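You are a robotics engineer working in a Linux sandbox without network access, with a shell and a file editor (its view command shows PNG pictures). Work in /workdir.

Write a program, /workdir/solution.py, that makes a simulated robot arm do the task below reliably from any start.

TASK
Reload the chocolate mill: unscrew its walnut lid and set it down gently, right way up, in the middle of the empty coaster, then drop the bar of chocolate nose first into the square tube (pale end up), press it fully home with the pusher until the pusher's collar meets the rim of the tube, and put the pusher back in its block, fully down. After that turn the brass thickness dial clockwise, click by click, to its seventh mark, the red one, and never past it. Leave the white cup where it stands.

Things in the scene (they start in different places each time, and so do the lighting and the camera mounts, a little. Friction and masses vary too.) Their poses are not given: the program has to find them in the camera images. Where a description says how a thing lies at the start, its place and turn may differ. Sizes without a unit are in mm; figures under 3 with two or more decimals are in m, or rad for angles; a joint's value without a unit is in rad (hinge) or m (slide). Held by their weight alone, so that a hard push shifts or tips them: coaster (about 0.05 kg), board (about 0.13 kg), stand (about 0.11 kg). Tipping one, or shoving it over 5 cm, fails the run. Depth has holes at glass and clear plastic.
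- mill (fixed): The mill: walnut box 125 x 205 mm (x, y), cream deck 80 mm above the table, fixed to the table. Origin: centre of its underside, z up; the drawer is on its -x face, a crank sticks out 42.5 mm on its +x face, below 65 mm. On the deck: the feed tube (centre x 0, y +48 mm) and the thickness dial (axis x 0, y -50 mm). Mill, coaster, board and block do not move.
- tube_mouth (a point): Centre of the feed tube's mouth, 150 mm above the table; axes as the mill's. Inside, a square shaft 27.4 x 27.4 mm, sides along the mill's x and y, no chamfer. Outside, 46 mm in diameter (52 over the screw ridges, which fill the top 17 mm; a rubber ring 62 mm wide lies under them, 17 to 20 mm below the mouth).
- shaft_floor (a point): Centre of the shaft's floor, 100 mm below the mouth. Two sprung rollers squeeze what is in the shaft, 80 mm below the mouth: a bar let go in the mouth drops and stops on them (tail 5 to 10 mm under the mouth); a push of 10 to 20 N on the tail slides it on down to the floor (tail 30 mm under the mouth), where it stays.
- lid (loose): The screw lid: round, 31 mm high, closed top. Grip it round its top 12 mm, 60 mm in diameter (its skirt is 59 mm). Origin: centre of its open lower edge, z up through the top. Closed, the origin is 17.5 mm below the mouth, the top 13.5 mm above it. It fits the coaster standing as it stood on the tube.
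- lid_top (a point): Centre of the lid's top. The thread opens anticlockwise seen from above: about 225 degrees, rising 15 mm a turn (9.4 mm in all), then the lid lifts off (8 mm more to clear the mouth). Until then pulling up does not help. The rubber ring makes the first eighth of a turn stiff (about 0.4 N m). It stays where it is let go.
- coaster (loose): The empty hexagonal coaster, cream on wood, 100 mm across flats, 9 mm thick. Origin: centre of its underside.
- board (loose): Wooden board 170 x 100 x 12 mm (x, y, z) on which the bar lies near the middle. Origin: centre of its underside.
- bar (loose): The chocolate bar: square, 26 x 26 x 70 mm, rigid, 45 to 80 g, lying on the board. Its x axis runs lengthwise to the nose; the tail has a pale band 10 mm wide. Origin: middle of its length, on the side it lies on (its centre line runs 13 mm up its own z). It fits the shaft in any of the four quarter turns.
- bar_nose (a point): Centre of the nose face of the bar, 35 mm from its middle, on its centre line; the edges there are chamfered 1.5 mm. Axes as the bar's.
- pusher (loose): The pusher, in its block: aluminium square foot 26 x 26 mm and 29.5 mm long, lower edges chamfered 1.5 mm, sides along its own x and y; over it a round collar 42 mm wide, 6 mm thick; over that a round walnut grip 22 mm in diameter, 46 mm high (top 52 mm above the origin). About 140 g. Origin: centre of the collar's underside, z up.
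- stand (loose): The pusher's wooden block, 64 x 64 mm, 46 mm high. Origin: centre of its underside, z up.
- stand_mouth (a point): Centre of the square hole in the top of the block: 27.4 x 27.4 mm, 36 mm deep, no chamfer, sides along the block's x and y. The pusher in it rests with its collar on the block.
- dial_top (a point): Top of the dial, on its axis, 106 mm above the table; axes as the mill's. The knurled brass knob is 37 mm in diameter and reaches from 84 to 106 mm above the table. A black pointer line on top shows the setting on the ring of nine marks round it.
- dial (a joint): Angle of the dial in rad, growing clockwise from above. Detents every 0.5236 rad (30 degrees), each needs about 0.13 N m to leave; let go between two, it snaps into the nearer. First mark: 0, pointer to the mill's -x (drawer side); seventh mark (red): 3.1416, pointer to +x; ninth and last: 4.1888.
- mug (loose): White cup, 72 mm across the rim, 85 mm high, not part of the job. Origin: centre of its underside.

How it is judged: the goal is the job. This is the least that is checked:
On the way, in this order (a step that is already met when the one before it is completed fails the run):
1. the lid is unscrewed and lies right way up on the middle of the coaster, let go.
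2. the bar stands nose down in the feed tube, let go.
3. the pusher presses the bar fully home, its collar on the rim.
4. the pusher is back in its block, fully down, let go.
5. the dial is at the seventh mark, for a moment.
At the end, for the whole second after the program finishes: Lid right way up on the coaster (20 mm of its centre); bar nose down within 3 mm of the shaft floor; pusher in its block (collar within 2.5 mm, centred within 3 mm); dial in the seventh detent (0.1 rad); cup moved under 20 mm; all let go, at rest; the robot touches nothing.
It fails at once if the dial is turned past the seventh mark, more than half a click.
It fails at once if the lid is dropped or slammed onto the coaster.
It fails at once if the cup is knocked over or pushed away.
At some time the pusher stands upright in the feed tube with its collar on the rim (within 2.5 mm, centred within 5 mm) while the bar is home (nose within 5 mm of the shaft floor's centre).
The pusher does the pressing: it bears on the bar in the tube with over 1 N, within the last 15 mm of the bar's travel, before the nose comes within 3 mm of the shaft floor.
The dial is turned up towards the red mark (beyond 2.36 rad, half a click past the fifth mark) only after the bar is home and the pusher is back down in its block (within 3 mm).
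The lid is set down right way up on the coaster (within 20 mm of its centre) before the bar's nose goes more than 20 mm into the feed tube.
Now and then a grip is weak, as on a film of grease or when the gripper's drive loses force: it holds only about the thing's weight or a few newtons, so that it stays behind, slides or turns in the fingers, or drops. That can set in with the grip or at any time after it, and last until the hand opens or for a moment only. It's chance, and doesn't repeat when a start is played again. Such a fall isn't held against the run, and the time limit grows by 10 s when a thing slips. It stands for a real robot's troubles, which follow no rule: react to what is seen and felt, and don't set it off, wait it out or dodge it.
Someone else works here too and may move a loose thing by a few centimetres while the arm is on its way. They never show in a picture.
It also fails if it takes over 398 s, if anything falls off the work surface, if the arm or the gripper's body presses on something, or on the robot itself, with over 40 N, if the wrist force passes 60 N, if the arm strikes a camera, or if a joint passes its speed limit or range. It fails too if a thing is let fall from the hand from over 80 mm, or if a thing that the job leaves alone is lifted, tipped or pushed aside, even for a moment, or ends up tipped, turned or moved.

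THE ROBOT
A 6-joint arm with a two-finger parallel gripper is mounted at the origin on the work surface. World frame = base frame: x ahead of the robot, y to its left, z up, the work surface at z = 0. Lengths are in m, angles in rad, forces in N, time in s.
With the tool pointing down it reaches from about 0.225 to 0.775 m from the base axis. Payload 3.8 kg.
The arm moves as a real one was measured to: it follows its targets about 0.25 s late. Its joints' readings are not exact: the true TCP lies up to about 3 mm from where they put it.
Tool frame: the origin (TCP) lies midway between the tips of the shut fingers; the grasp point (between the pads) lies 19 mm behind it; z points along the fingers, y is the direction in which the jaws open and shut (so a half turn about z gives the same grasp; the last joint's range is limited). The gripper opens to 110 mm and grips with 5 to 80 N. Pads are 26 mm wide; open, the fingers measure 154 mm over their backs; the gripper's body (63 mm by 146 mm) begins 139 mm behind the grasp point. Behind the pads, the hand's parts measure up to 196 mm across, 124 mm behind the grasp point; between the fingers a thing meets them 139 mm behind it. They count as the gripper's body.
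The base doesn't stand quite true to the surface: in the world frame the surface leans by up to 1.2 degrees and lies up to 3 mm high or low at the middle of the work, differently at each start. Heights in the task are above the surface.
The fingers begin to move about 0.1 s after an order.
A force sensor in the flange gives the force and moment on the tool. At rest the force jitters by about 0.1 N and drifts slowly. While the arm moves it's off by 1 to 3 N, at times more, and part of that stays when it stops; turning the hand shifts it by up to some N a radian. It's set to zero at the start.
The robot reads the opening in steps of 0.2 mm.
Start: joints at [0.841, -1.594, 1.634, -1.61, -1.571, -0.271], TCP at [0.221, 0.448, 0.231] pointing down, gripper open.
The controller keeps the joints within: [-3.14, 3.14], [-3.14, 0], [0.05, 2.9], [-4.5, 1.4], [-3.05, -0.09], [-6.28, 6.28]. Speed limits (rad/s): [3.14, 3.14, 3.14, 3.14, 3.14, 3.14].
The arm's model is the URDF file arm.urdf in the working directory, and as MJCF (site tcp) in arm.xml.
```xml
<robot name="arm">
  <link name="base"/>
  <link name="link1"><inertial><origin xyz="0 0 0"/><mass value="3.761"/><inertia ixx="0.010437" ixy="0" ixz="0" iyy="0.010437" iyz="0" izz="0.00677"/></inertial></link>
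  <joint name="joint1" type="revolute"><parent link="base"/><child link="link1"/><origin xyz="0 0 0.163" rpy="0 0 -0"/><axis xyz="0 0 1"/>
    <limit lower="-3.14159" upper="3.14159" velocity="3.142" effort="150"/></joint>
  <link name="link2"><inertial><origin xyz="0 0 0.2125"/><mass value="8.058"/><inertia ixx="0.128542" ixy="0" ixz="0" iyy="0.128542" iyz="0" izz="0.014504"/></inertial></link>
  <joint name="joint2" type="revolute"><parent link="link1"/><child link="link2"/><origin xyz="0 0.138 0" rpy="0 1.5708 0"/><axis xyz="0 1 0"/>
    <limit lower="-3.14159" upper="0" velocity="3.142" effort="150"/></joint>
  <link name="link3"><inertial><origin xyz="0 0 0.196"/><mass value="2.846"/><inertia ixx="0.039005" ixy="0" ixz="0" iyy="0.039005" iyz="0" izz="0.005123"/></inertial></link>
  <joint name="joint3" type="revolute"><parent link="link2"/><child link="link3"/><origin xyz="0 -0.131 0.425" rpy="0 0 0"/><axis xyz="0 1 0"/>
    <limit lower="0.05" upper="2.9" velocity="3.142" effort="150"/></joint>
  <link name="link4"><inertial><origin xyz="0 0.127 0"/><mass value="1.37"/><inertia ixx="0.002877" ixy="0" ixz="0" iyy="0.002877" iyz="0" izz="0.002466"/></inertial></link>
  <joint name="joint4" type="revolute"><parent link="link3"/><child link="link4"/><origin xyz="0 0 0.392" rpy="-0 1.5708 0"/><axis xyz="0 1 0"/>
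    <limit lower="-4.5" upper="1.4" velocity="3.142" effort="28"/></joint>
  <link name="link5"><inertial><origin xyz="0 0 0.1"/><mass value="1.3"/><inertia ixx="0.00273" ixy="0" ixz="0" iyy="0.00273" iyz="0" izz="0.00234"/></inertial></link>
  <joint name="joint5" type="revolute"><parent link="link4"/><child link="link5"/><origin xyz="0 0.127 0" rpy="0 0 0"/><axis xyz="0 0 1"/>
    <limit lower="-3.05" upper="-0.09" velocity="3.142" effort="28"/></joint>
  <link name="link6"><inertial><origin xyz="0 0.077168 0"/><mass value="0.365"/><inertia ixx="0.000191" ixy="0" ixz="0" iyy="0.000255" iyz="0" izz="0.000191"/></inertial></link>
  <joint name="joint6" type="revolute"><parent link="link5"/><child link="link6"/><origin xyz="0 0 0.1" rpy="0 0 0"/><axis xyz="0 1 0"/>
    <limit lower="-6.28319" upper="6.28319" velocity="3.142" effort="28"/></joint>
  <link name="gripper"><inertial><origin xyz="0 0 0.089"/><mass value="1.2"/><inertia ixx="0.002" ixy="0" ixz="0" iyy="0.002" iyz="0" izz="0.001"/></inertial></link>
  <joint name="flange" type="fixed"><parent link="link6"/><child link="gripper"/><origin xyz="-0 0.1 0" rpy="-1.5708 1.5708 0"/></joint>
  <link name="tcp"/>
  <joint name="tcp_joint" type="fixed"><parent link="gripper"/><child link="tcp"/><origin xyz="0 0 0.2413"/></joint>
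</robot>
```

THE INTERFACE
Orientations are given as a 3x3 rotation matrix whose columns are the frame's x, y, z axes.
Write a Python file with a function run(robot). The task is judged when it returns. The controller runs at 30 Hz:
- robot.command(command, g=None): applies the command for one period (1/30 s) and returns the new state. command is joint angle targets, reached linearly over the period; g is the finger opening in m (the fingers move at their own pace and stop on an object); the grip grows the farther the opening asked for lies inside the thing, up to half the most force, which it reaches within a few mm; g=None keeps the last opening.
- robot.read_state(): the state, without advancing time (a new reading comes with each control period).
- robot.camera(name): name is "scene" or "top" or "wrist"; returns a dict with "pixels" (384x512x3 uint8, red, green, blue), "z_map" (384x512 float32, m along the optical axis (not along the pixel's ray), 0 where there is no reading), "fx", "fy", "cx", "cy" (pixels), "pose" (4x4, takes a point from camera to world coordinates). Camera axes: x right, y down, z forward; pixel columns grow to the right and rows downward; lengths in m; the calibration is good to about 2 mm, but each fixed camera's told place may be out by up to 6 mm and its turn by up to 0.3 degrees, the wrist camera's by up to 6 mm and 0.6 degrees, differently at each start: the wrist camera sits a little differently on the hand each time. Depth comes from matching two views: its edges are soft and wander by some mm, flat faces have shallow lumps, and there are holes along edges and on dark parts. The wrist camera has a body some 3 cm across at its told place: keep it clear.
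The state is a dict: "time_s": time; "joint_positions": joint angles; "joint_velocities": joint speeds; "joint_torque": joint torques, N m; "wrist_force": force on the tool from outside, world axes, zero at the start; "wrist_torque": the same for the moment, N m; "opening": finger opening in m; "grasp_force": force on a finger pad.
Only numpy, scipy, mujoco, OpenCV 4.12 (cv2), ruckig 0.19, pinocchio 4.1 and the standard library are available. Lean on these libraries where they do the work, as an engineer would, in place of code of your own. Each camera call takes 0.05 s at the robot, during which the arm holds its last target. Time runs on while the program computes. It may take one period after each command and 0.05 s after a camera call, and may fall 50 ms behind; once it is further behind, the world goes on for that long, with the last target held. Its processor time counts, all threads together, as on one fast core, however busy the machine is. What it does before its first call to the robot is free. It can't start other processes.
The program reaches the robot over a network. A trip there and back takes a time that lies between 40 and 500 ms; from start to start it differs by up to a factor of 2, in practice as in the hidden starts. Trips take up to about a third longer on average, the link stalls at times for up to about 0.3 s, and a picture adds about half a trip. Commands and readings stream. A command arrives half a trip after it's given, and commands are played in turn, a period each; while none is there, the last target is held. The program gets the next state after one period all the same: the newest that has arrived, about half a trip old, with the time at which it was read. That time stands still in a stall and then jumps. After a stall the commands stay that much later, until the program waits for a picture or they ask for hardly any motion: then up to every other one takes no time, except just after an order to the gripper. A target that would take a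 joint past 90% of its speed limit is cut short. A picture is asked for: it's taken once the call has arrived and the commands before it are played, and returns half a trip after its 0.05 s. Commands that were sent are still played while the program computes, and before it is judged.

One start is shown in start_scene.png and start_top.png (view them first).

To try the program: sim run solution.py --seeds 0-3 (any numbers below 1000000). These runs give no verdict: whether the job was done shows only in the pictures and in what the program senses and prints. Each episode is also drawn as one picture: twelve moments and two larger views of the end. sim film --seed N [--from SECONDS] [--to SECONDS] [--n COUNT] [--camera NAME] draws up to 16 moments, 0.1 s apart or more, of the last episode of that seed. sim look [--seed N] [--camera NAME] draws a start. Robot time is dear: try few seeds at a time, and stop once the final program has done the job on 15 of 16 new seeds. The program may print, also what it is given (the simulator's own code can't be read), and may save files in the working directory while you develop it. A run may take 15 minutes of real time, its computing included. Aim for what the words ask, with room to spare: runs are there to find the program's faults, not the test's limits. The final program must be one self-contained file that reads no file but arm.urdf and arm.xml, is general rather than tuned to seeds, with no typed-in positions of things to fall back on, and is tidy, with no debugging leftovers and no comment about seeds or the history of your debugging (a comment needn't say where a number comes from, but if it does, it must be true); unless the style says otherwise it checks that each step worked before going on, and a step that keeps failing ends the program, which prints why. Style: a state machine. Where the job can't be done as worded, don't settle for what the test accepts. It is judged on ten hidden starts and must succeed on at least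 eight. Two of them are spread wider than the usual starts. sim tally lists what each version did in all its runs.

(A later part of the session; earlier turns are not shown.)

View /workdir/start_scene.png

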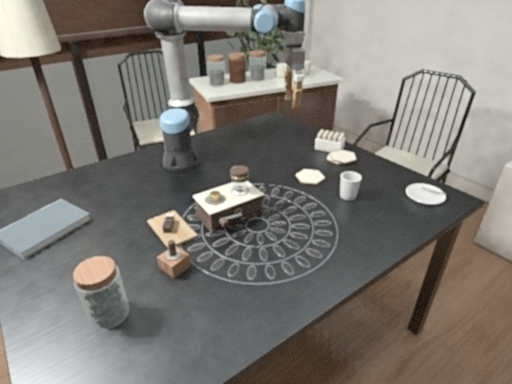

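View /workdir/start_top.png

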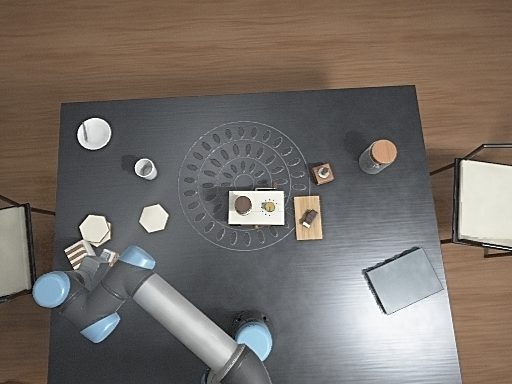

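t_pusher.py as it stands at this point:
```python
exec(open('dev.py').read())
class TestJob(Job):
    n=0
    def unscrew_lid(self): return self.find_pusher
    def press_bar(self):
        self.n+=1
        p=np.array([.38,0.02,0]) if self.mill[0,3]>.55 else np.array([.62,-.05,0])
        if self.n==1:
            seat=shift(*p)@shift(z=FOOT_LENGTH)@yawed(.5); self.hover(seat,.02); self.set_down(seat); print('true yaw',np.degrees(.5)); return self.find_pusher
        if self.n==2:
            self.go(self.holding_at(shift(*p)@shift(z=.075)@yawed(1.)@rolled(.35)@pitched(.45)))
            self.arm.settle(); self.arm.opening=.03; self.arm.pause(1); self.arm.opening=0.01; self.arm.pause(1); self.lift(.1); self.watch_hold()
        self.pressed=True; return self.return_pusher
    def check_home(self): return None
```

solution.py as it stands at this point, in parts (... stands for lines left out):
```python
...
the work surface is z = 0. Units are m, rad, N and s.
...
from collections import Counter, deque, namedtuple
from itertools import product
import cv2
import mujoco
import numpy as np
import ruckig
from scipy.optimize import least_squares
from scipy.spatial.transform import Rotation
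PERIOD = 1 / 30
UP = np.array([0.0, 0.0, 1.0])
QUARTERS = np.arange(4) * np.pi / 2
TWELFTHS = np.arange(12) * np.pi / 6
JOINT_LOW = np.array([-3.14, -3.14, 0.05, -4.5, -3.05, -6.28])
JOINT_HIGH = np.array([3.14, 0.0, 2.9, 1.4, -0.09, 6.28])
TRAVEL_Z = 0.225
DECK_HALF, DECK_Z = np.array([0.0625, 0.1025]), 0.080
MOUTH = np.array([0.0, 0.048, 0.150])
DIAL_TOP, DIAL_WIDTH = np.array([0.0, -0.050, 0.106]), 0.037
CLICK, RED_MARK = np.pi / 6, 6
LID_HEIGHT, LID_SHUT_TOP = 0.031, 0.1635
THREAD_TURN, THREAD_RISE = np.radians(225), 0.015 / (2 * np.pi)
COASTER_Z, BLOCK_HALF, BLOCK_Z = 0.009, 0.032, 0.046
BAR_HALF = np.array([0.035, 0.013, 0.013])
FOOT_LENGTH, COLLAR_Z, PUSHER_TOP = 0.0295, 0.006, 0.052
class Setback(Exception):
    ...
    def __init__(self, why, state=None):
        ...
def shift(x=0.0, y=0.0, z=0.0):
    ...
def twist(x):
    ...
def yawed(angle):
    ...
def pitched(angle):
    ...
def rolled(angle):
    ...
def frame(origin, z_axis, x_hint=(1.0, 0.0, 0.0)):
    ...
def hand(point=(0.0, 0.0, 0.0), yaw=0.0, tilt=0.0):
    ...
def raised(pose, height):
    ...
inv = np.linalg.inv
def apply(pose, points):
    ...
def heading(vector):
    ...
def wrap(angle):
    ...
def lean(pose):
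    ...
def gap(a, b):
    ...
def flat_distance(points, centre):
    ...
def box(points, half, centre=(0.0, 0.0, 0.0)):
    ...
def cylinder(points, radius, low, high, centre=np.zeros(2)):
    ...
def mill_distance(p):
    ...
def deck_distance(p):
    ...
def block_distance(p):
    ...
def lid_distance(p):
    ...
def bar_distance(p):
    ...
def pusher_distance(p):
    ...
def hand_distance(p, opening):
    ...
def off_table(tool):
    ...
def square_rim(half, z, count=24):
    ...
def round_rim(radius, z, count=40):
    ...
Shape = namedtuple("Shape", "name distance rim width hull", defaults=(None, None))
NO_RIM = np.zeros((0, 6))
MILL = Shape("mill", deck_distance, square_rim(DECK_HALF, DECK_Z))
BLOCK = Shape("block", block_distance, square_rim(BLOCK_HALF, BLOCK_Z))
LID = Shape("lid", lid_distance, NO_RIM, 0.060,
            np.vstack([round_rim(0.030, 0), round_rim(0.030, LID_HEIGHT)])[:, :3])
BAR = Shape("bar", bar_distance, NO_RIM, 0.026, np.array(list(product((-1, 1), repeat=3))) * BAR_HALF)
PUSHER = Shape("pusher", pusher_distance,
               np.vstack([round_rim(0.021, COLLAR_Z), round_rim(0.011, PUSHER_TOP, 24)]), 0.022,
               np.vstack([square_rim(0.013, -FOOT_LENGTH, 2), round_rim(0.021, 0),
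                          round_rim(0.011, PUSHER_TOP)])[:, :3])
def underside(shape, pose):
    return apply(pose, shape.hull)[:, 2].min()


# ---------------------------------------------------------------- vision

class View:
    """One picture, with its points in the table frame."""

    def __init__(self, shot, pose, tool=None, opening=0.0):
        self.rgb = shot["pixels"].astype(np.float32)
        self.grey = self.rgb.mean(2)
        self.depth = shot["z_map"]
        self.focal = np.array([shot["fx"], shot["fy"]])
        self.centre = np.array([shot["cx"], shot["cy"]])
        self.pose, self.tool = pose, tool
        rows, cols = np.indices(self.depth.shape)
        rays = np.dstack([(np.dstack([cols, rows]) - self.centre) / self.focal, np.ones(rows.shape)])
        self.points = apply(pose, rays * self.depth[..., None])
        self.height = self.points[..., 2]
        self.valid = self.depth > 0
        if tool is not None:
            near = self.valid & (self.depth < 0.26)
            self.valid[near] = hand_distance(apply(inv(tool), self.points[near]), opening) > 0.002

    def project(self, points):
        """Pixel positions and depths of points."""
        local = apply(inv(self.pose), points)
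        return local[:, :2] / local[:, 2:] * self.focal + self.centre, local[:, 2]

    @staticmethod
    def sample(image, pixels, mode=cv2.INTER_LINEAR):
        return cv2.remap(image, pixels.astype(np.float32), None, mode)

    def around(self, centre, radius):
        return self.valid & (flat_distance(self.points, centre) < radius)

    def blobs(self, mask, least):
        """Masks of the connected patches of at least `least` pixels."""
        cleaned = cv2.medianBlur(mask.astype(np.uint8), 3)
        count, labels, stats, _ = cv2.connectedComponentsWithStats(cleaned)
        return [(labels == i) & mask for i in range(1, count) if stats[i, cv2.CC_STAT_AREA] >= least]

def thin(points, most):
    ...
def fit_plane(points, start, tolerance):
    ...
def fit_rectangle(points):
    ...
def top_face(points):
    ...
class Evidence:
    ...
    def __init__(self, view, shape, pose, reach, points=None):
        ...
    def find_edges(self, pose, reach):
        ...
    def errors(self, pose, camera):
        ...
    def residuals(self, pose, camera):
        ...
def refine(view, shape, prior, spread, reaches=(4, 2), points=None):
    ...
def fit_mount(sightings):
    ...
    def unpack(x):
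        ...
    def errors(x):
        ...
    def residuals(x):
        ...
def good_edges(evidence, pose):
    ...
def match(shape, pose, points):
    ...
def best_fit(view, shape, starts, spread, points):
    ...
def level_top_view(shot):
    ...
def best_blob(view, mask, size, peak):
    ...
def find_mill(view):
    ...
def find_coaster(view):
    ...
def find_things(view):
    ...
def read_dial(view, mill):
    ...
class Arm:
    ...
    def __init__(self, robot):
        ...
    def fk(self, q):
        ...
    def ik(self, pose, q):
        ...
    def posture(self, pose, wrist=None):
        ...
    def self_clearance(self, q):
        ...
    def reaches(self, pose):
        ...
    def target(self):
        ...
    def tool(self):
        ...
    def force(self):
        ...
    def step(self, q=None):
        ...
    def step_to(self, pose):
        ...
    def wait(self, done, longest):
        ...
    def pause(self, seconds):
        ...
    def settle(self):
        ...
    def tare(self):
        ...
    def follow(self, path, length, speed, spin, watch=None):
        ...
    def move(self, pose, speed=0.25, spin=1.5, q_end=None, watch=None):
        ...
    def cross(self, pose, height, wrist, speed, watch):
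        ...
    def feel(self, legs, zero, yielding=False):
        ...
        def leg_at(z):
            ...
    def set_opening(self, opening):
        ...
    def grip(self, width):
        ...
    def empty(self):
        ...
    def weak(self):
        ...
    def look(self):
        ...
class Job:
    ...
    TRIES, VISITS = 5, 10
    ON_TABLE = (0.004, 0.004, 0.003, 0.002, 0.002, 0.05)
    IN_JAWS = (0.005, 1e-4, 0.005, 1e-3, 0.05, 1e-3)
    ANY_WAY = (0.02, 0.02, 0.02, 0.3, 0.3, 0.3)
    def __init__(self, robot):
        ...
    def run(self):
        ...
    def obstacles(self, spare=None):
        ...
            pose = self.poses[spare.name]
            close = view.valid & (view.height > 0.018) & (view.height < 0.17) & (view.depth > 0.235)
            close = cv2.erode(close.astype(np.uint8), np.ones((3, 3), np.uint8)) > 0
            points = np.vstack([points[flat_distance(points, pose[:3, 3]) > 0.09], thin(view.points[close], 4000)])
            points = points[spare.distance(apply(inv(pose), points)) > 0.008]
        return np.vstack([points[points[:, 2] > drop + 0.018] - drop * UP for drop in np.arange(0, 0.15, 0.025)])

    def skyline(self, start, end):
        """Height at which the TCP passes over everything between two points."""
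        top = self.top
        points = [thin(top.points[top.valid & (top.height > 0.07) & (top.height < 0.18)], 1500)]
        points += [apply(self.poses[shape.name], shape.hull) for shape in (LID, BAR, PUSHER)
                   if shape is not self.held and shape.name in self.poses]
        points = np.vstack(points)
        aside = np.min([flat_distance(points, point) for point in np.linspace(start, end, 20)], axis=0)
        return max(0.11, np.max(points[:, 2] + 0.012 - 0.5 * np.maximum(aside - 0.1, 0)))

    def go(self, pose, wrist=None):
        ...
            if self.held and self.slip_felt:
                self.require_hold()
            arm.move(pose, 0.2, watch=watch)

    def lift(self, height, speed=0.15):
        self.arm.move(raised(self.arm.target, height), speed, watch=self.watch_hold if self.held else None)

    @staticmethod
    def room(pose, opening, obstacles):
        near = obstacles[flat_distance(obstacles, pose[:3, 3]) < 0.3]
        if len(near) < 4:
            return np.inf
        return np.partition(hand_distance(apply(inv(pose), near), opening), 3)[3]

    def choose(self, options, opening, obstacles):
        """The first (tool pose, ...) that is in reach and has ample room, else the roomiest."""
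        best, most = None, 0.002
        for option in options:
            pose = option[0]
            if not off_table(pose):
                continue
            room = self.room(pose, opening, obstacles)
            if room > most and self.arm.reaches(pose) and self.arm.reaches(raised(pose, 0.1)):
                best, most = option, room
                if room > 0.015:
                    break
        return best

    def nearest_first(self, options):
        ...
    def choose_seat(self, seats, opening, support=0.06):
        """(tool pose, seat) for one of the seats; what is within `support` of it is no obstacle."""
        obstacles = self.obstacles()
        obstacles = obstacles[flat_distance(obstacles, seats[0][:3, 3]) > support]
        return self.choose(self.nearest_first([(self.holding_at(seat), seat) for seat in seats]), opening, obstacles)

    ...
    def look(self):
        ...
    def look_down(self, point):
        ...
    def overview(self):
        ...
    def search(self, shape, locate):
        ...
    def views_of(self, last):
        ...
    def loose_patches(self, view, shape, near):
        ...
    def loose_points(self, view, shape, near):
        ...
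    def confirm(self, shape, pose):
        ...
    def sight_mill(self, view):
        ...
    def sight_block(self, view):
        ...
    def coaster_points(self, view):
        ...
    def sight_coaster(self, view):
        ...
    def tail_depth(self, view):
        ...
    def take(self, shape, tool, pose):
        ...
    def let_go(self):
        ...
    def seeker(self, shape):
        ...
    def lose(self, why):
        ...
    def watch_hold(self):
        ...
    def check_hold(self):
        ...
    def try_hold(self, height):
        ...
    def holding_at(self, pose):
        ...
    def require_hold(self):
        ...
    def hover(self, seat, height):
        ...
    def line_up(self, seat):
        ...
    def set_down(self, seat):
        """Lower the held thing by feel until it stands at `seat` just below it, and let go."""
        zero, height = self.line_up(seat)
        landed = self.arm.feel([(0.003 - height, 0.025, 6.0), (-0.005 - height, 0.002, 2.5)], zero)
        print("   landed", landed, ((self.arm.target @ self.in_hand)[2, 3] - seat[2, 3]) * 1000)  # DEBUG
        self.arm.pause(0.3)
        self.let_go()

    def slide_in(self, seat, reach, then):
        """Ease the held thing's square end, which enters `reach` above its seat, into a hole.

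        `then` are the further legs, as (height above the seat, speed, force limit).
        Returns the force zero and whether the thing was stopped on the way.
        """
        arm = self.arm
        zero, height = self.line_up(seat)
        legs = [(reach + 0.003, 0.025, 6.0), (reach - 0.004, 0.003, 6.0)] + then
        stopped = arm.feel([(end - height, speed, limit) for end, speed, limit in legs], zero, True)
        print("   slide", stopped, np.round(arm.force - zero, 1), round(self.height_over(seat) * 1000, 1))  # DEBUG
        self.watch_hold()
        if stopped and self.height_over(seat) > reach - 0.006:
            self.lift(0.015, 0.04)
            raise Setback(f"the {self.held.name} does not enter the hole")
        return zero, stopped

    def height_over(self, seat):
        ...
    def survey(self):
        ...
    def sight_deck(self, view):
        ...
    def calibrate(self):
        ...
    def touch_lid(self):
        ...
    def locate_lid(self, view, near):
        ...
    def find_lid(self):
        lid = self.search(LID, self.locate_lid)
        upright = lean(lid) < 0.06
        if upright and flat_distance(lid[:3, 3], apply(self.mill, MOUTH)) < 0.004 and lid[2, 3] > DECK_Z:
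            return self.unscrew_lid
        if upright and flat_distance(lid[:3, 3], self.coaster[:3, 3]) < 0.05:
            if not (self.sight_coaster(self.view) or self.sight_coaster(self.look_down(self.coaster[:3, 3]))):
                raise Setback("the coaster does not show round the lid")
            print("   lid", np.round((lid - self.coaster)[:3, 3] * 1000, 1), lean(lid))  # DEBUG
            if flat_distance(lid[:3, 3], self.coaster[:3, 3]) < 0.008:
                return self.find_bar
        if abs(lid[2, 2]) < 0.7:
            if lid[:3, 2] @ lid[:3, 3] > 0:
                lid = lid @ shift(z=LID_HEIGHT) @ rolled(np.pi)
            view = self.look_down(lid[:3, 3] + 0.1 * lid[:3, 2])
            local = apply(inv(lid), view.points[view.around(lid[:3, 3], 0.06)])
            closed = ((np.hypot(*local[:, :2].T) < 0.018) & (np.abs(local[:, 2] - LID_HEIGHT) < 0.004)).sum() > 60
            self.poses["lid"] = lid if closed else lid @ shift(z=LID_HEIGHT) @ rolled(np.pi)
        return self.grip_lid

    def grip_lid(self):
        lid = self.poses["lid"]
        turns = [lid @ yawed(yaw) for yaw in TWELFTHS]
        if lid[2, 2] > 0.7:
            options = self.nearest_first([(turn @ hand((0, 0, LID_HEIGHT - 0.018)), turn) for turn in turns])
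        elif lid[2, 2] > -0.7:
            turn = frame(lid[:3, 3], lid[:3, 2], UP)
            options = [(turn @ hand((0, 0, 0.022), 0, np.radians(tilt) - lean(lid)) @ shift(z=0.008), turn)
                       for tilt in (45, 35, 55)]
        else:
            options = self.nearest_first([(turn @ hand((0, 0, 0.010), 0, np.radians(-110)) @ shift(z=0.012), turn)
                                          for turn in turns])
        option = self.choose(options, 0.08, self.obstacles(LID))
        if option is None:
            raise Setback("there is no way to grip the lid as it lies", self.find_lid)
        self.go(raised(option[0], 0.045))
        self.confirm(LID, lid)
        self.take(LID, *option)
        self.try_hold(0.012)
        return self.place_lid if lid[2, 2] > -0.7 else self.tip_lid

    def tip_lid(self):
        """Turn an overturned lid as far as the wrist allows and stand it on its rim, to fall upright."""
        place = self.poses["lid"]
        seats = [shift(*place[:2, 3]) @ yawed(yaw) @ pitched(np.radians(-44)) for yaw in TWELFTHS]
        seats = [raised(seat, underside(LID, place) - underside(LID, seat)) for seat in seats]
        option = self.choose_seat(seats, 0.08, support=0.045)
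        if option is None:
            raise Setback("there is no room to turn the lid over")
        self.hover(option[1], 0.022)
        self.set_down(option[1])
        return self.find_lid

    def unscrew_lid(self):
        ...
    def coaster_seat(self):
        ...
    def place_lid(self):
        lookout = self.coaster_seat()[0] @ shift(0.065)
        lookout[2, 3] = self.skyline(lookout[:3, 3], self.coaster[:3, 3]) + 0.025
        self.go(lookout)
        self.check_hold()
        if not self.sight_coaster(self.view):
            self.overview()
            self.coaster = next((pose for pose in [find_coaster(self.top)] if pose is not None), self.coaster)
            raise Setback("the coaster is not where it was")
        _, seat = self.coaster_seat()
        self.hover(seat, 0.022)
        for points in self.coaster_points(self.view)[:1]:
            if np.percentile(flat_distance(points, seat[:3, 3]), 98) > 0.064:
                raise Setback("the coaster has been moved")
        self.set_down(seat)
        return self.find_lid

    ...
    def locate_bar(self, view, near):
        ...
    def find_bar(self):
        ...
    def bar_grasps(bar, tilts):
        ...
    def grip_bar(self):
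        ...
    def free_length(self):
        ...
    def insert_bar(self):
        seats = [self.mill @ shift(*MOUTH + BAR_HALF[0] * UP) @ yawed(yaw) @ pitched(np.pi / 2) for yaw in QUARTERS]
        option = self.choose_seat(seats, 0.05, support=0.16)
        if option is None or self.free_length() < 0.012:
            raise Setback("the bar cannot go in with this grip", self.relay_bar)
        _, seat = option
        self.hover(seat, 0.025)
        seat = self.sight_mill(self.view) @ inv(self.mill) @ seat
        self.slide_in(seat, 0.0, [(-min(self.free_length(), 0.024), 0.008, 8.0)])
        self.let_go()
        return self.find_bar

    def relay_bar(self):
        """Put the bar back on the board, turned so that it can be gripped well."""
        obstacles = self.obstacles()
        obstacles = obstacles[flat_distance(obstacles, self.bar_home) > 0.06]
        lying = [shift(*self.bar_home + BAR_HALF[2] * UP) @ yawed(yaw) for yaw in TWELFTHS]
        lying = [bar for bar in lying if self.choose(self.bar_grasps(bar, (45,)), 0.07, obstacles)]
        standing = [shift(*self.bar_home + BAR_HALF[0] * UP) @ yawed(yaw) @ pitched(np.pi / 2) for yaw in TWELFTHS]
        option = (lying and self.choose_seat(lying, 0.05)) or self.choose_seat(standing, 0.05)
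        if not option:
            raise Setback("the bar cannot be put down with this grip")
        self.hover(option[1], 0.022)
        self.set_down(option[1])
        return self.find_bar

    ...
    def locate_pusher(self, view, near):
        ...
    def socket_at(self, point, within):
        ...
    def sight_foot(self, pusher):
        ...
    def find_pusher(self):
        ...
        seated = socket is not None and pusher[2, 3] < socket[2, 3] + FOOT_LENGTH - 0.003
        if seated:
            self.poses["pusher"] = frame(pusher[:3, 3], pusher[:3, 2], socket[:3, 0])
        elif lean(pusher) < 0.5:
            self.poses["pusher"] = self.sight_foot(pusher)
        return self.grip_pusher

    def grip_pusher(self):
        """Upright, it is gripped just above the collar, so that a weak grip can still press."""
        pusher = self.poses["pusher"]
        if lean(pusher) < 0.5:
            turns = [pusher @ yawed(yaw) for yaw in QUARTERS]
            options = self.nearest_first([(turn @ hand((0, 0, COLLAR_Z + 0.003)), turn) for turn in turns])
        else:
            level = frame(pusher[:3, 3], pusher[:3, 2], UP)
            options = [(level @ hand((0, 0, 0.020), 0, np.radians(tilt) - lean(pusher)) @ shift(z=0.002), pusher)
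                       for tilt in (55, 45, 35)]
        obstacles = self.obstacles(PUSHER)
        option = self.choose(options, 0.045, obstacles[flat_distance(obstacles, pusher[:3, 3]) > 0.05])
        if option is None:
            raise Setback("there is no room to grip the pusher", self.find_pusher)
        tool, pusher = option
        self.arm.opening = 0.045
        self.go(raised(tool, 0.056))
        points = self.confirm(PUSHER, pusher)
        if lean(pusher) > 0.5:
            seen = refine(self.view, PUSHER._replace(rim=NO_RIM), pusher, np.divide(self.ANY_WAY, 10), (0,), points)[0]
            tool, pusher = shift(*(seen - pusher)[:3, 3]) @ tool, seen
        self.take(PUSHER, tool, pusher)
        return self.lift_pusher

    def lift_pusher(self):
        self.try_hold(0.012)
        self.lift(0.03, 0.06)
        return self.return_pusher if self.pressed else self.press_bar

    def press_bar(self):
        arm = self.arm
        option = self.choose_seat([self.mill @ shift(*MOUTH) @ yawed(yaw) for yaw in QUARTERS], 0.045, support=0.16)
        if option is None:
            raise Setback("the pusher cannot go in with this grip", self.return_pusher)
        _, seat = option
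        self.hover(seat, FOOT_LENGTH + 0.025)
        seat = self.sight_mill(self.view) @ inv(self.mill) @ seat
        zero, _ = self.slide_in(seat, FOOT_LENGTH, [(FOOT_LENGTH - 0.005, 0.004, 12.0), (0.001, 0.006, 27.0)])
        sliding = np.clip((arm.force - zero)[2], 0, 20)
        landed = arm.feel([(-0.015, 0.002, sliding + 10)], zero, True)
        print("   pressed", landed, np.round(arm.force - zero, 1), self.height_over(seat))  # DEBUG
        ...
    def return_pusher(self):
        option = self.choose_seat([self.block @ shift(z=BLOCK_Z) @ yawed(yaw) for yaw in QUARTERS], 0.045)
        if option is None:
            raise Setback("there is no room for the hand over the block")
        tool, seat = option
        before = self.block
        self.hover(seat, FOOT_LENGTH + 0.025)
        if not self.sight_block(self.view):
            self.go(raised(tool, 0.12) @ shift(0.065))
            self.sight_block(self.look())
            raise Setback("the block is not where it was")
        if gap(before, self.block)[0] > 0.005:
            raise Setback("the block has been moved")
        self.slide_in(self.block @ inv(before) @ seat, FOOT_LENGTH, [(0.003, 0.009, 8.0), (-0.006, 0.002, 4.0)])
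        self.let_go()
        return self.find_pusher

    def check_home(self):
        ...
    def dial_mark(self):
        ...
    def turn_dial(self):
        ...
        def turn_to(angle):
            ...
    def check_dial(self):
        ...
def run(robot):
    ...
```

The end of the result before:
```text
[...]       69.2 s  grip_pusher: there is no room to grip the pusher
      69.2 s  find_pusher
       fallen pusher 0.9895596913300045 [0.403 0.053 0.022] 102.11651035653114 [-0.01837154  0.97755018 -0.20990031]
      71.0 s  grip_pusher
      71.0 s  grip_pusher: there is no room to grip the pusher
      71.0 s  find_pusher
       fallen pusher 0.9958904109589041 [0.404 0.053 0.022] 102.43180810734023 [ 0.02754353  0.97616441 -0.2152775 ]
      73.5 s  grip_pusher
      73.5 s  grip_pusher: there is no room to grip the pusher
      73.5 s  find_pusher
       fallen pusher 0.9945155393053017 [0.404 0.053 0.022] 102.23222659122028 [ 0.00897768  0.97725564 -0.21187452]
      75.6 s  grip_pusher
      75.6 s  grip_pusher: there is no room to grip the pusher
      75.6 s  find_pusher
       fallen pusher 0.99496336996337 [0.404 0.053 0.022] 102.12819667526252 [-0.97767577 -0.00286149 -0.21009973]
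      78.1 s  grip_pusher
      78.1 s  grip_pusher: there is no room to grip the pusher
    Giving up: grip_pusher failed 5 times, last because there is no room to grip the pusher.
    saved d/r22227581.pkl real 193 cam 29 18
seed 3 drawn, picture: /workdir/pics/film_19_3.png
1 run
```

```bash
cd /workdir; python - <<'E'
exec(open('off.py').read())
ps,l=load('d/r22227581.pkl');sheet(ps[9:15],3)
R.st=None
j=Job(R());p=ps[13];j.arm.told_mount=p['tm'];j.arm.from_base=p['fb'];j.mill=p['mill'];j.block=p['block'];j.view=view(p,l)
j.top=level_top_view(ps[0])[1];j.poses={'lid':j.mill@shift(0,.048,.132)}
t=time.process_time();pu=j.locate_pusher(j.view,np.array([.4,.05,0]));print(time.process_time()-t);j.poses['pusher']=pu;ob=j.obstacles(PUSHER);ob=ob[flat_distance(ob,pu[:3,3])>.05]
print(pu)
for t in (55,45,35,25,0):
    T=frame(pu[:3,3],pu[:3,2],UP)@hand((0,0,.02),0,np.radians(t)-lean(pu))@shift(z=.002);q=j.arm.posture(T)
    print(t,T[2,3],off_table(T),j.room(T,.045,ob),q,q is not None and j.arm.self_clearance(q))
E
```

View /workdir/m.png

```text
   fallen pusher 0.9907722195240408 [0.403 0.053 0.022] 102.34519198763797 [-0.008  0.977 -0.214]
0.5051262039999997
[[-0.656  0.156  0.739  0.403]
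 [ 0.755  0.146  0.639  0.053]
 [-0.008  0.977 -0.214  0.022]
 [ 0.     0.     0.     1.   ]]
55 0.01659199563100891 True -0.017237769041716727 [ 0.176 -0.907  1.47  -1.266 -2.003  2.811] 0.04484960468823919
45 0.016324934941337906 True -0.016343913297208412 [ 0.144 -1.046  1.615 -1.458 -1.96   2.715] 0.04515189757191172
35 0.016100844415133018 True -0.013996012898422588 [ 0.102 -1.183  1.761 -1.647 -1.904  2.619] 0.04754024637315406
25 0.015926532929637704 True -0.002811557009218063 [ 0.047 -1.314  1.906 -1.83  -1.832  2.52 ] 0.05229252050875989
0 0.015739148503711005 True 0.05267244794986043 [-0.172 -1.612  2.261 -2.237 -1.563  2.256] 0.07643492204706949
```

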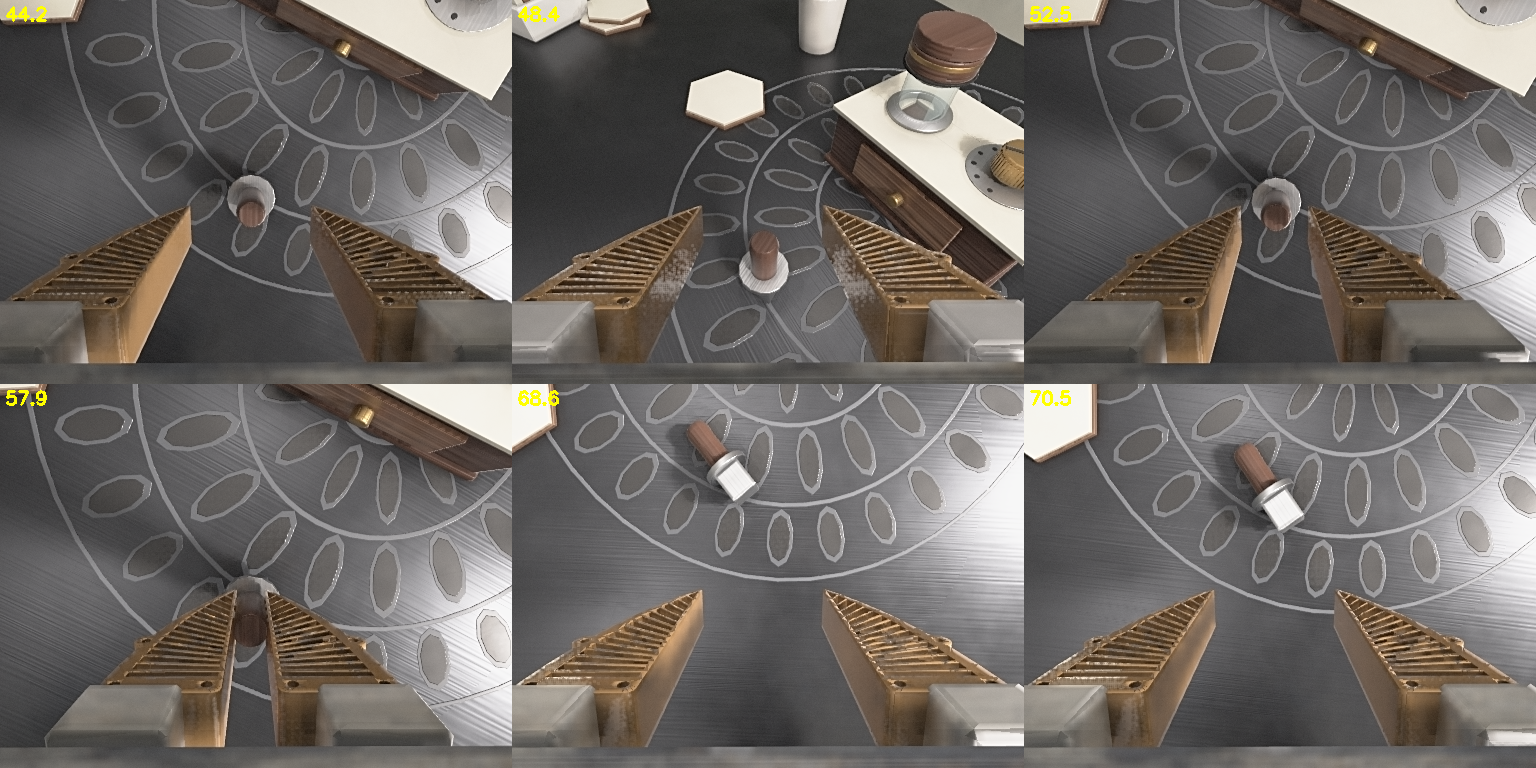

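```bash
cd /workdir; python - <<'E'
exec(open('ed.py').read())
rep('self.arm.reaches(raised(pose, 0.1)):','self.arm.reaches(lifted):')
rep('''            room = self.room(pose, opening, obstacles)
''','''            room = self.room(pose, opening, obstacles)
            lifted = raised(pose, max(TRAVEL_Z + 0.01 - pose[2, 3], 0.06))
''')
between('''            level = frame(pusher[:3, 3], pusher[:3, 2], UP)''','        obstacles = self.obstacles(PUSHER)\n        option = self.choose(options','''            options = self.lying_grasps(pusher, (55, 45, 35, 0, -20))
''')
rep('''    def grip_pusher(self):''','''    @staticmethod
    def lying_grasps(pusher, tilts):
        """(tool pose, pusher pose) with level jaws and the hand leaning over the grip's end."""
        level = frame(pusher[:3, 3], pusher[:3, 2], UP)
        return [(level @ hand((0, 0, 0.022), 0, np.radians(tilt) - lean(pusher)) @ shift(z=0.003), pusher)
                for tilt in tilts]

    def grip_pusher(self):''')
rep('''        self.lift(0.03, 0.06)
        return self.return_pusher if self.pressed else self.press_bar
''','''        self.lift(0.03, 0.06)
        if self.in_hand[2, 2] > -np.cos(np.radians(70)):
            return self.relay_pusher
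        return self.return_pusher if self.pressed else self.press_bar

    def relay_pusher(self):
        """Lay a pusher that is gripped crosswise on the board, turned so that it can be gripped well."""
        tool = self.arm.target
        seats = [shift(*self.bar_home) @ yawed(yaw) @ shift(*-tool[:3, 3]) @ tool @ self.in_hand for yaw in TWELFTHS]
        seats = [raised(seat, self.bar_home[2] - underside(PUSHER, seat)) for seat in seats]
        obstacles = self.obstacles_beyond(self.bar_home, 0.06)
        seats = [seat for seat in seats if self.choose(self.lying_grasps(seat, (55,)), 0.08, obstacles)]
        self.lay_down(seats and self.choose_seat(seats, 0.045))
        return self.find_pusher
''')
rep('''    def skyline(''','''    def obstacles_beyond(self, point, radius, spare=None):
        points = self.obstacles(spare)
        return points[flat_distance(points, point) > radius]

    def skyline(''')
rep('''        obstacles = self.obstacles()
        obstacles = obstacles[flat_distance(obstacles, seats[0][:3, 3]) > support]
        return self.choose(self.nearest_first([(self.holding_at(seat), seat) for seat in seats]), opening, obstacles)''','''        options = self.nearest_first([(self.holding_at(seat), seat) for seat in seats])
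        return self.choose(options, opening, self.obstacles_beyond(seats[0][:3, 3], support))''')
rep('''        obstacles = self.obstacles()
        obstacles = obstacles[flat_distance(obstacles, self.bar_home) > 0.06]
''','''        obstacles = self.obstacles_beyond(self.bar_home, 0.06)
''')
between('''        option = (lying and self.choose_seat(lying''','        return self.find_bar','''        self.lay_down((lying and self.choose_seat(lying, 0.05)) or self.choose_seat(standing, 0.05))
''')
between('''        option = self.choose_seat(seats, 0.08, support=0.045)''','        return self.find_lid','''        self.lay_down(self.choose_seat(seats, 0.08, support=0.045))
''')
rep('''    def slide_in(''','''    def lay_down(self, option):
        if not option:
            raise Setback(f"there is no room to put the {self.held.name} down with this grip")
        self.hover(option[1], 0.022)
        self.set_down(option[1])

    def slide_in(''')
rep('''        obstacles = self.obstacles(PUSHER)
        option = self.choose(options, 0.045, obstacles[flat_distance(obstacles, pusher[:3, 3]) > 0.05])''','''        option = self.choose(options, 0.045, self.obstacles_beyond(pusher[:3, 3], 0.012, PUSHER))''')
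rep('''        if option is None:
            raise Setback("the pusher cannot go in with this grip", self.return_pusher)''','''        if option is None:
            raise Setback("the pusher cannot go in with this grip", self.return_pusher)''')
rep('''            raise Setback("there is no room for the hand over the block")''','''            crosswise = self.in_hand[2, 2] > -0.9
            raise Setback("there is no room for the hand over the block", self.relay_pusher if crosswise else None)''')
save()
E
grep -n "obstacles_beyond" solution.py
sed -i 's/def unscrew_lid(self): return self.find_pusher/def unscrew_lid(self): self.bar_home=np.array([.40,-.17,0]); self.n=1; return self.find_pusher/' t_pusher.py; sim run t_pusher.py --seeds 3; python plan_test.py
```

```text
733:    def obstacles_beyond(self, point, radius, spare=None):
792:        return self.choose(options, opening, self.obstacles_beyond(seats[0][:3, 3], support))
1314:        obstacles = self.obstacles_beyond(self.bar_home, 0.06)
1401:        option = self.choose(options, 0.045, self.obstacles_beyond(pusher[:3, 3], 0.012, PUSHER))
1426:        obstacles = self.obstacles_beyond(self.bar_home, 0.06)
seed 3: ran (101.74 s, 0.78 s of it while the program computed)
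  peaks (forces smoothed over 0.04 s; joint_speed as a share of its limit): {'wrist_N': 10.05, 'joint_speed': 0.47}; upsets: ['coaster was moved 25 mm at 5.3 s']
  printed:
       0.0 s  survey
        {'mill': [0.586, 0.015], 'coaster': [0.48, 0.247], 'block': [0.676, -0.231], 'bar': [0.57, -0.358]}
       2.7 s  calibrate
       calib [-1.3  0.8  0.2] 0.38
      14.5 s  touch_lid
       touch True -1.5 163.3
      20.6 s  unscrew_lid
      20.6 s  find_pusher
       block 92 0.97 0.063 0.063 [ 677.2 -228.6   -0.6] 81.6
       pusher [-0.  -0.2  0.1] 1607 0.9695084007467331
      24.3 s  grip_pusher
       confirm 1683 0.9887106357694593
      31.0 s  lift_pusher
       hold pusher 1826 0.98 [-0.1 -0.  -0.2] 0.9 0.019173 39.9993926355819
      35.0 s  press_bar
      43.5 s  press_bar: the pusher slipped out of the hand
      43.5 s  find_pusher
       fallen pusher 0.9950158586316267 [0.4   0.046 0.022] 102.00042896521278 [-0.9483844  -0.23945086 -0.20791901]
      47.2 s  grip_pusher
       confirm 2949 0.9867751780264497
      55.0 s  lift_pusher
       hold pusher 3164 0.99 [ 0.3  0.1 -0.1] 0.6 0.018711000000000002 40.21323444110749
      59.0 s  relay_pusher
       hold pusher 3159 0.98 [0. 0. 0.] 0.1 0.018711000000000002 40.21327528438633
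       landed True -0.24799591843029448
      68.4 s  find_pusher
       fallen pusher 0.9922394678492239 [ 0.379 -0.169  0.021] 102.21856107514955 [-0.20095053  0.95646578 -0.21164142]
      70.4 s  grip_pusher
       confirm 2756 0.9931059506531205
      76.4 s  lift_pusher
       hold pusher 3017 0.99 [ 0.  -0.3 -0.3] 0.6 0.018711000000000002 39.986071810126305
      80.3 s  press_bar
      80.3 s  return_pusher
       hold pusher 2962 0.99 [-0.1  0.3 -0.5] 0.5 0.018711000000000002 39.99066464602947
       block 55 0.99 0.064 0.067 [ 677.2 -229.1   -0.4] 81.6
       slide True [-1.   0.3  4.9] -1.0
      95.7 s  find_pusher
       block 89 0.98 0.063 0.063 [ 677.1 -228.7   -0.5] 81.5
       pusher [-0.3  0.4 -0.1] 1676 0.9570405727923628
     100.1 s  check_home
    The job is done.
    saved d/r22257222.pkl real 244 cam 28 17
seed 3 drawn, picture: /workdir/pics/film_20_3.png
1 run
a pose is out of reach (47, array([0.434, 0.027]), array([ 0.522, -0.215]), -140)
warn 25 0.046 1.48 0.003 (99, array([ 0.407, -0.001]), array([ 0.474, -0.19 ]), -115)
a pose is out of reach (113, array([0.41 , 0.114]), array([ 0.539, -0.268]), -155)
a pose is out of reach (202, array([0.406, 0.072]), array([ 0.326, -0.156]), -140)
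Counter({45: 98, 31: 19, 38: 19, 25: 13, 'relay': 12, 'a pose is out of reach': 3})
```

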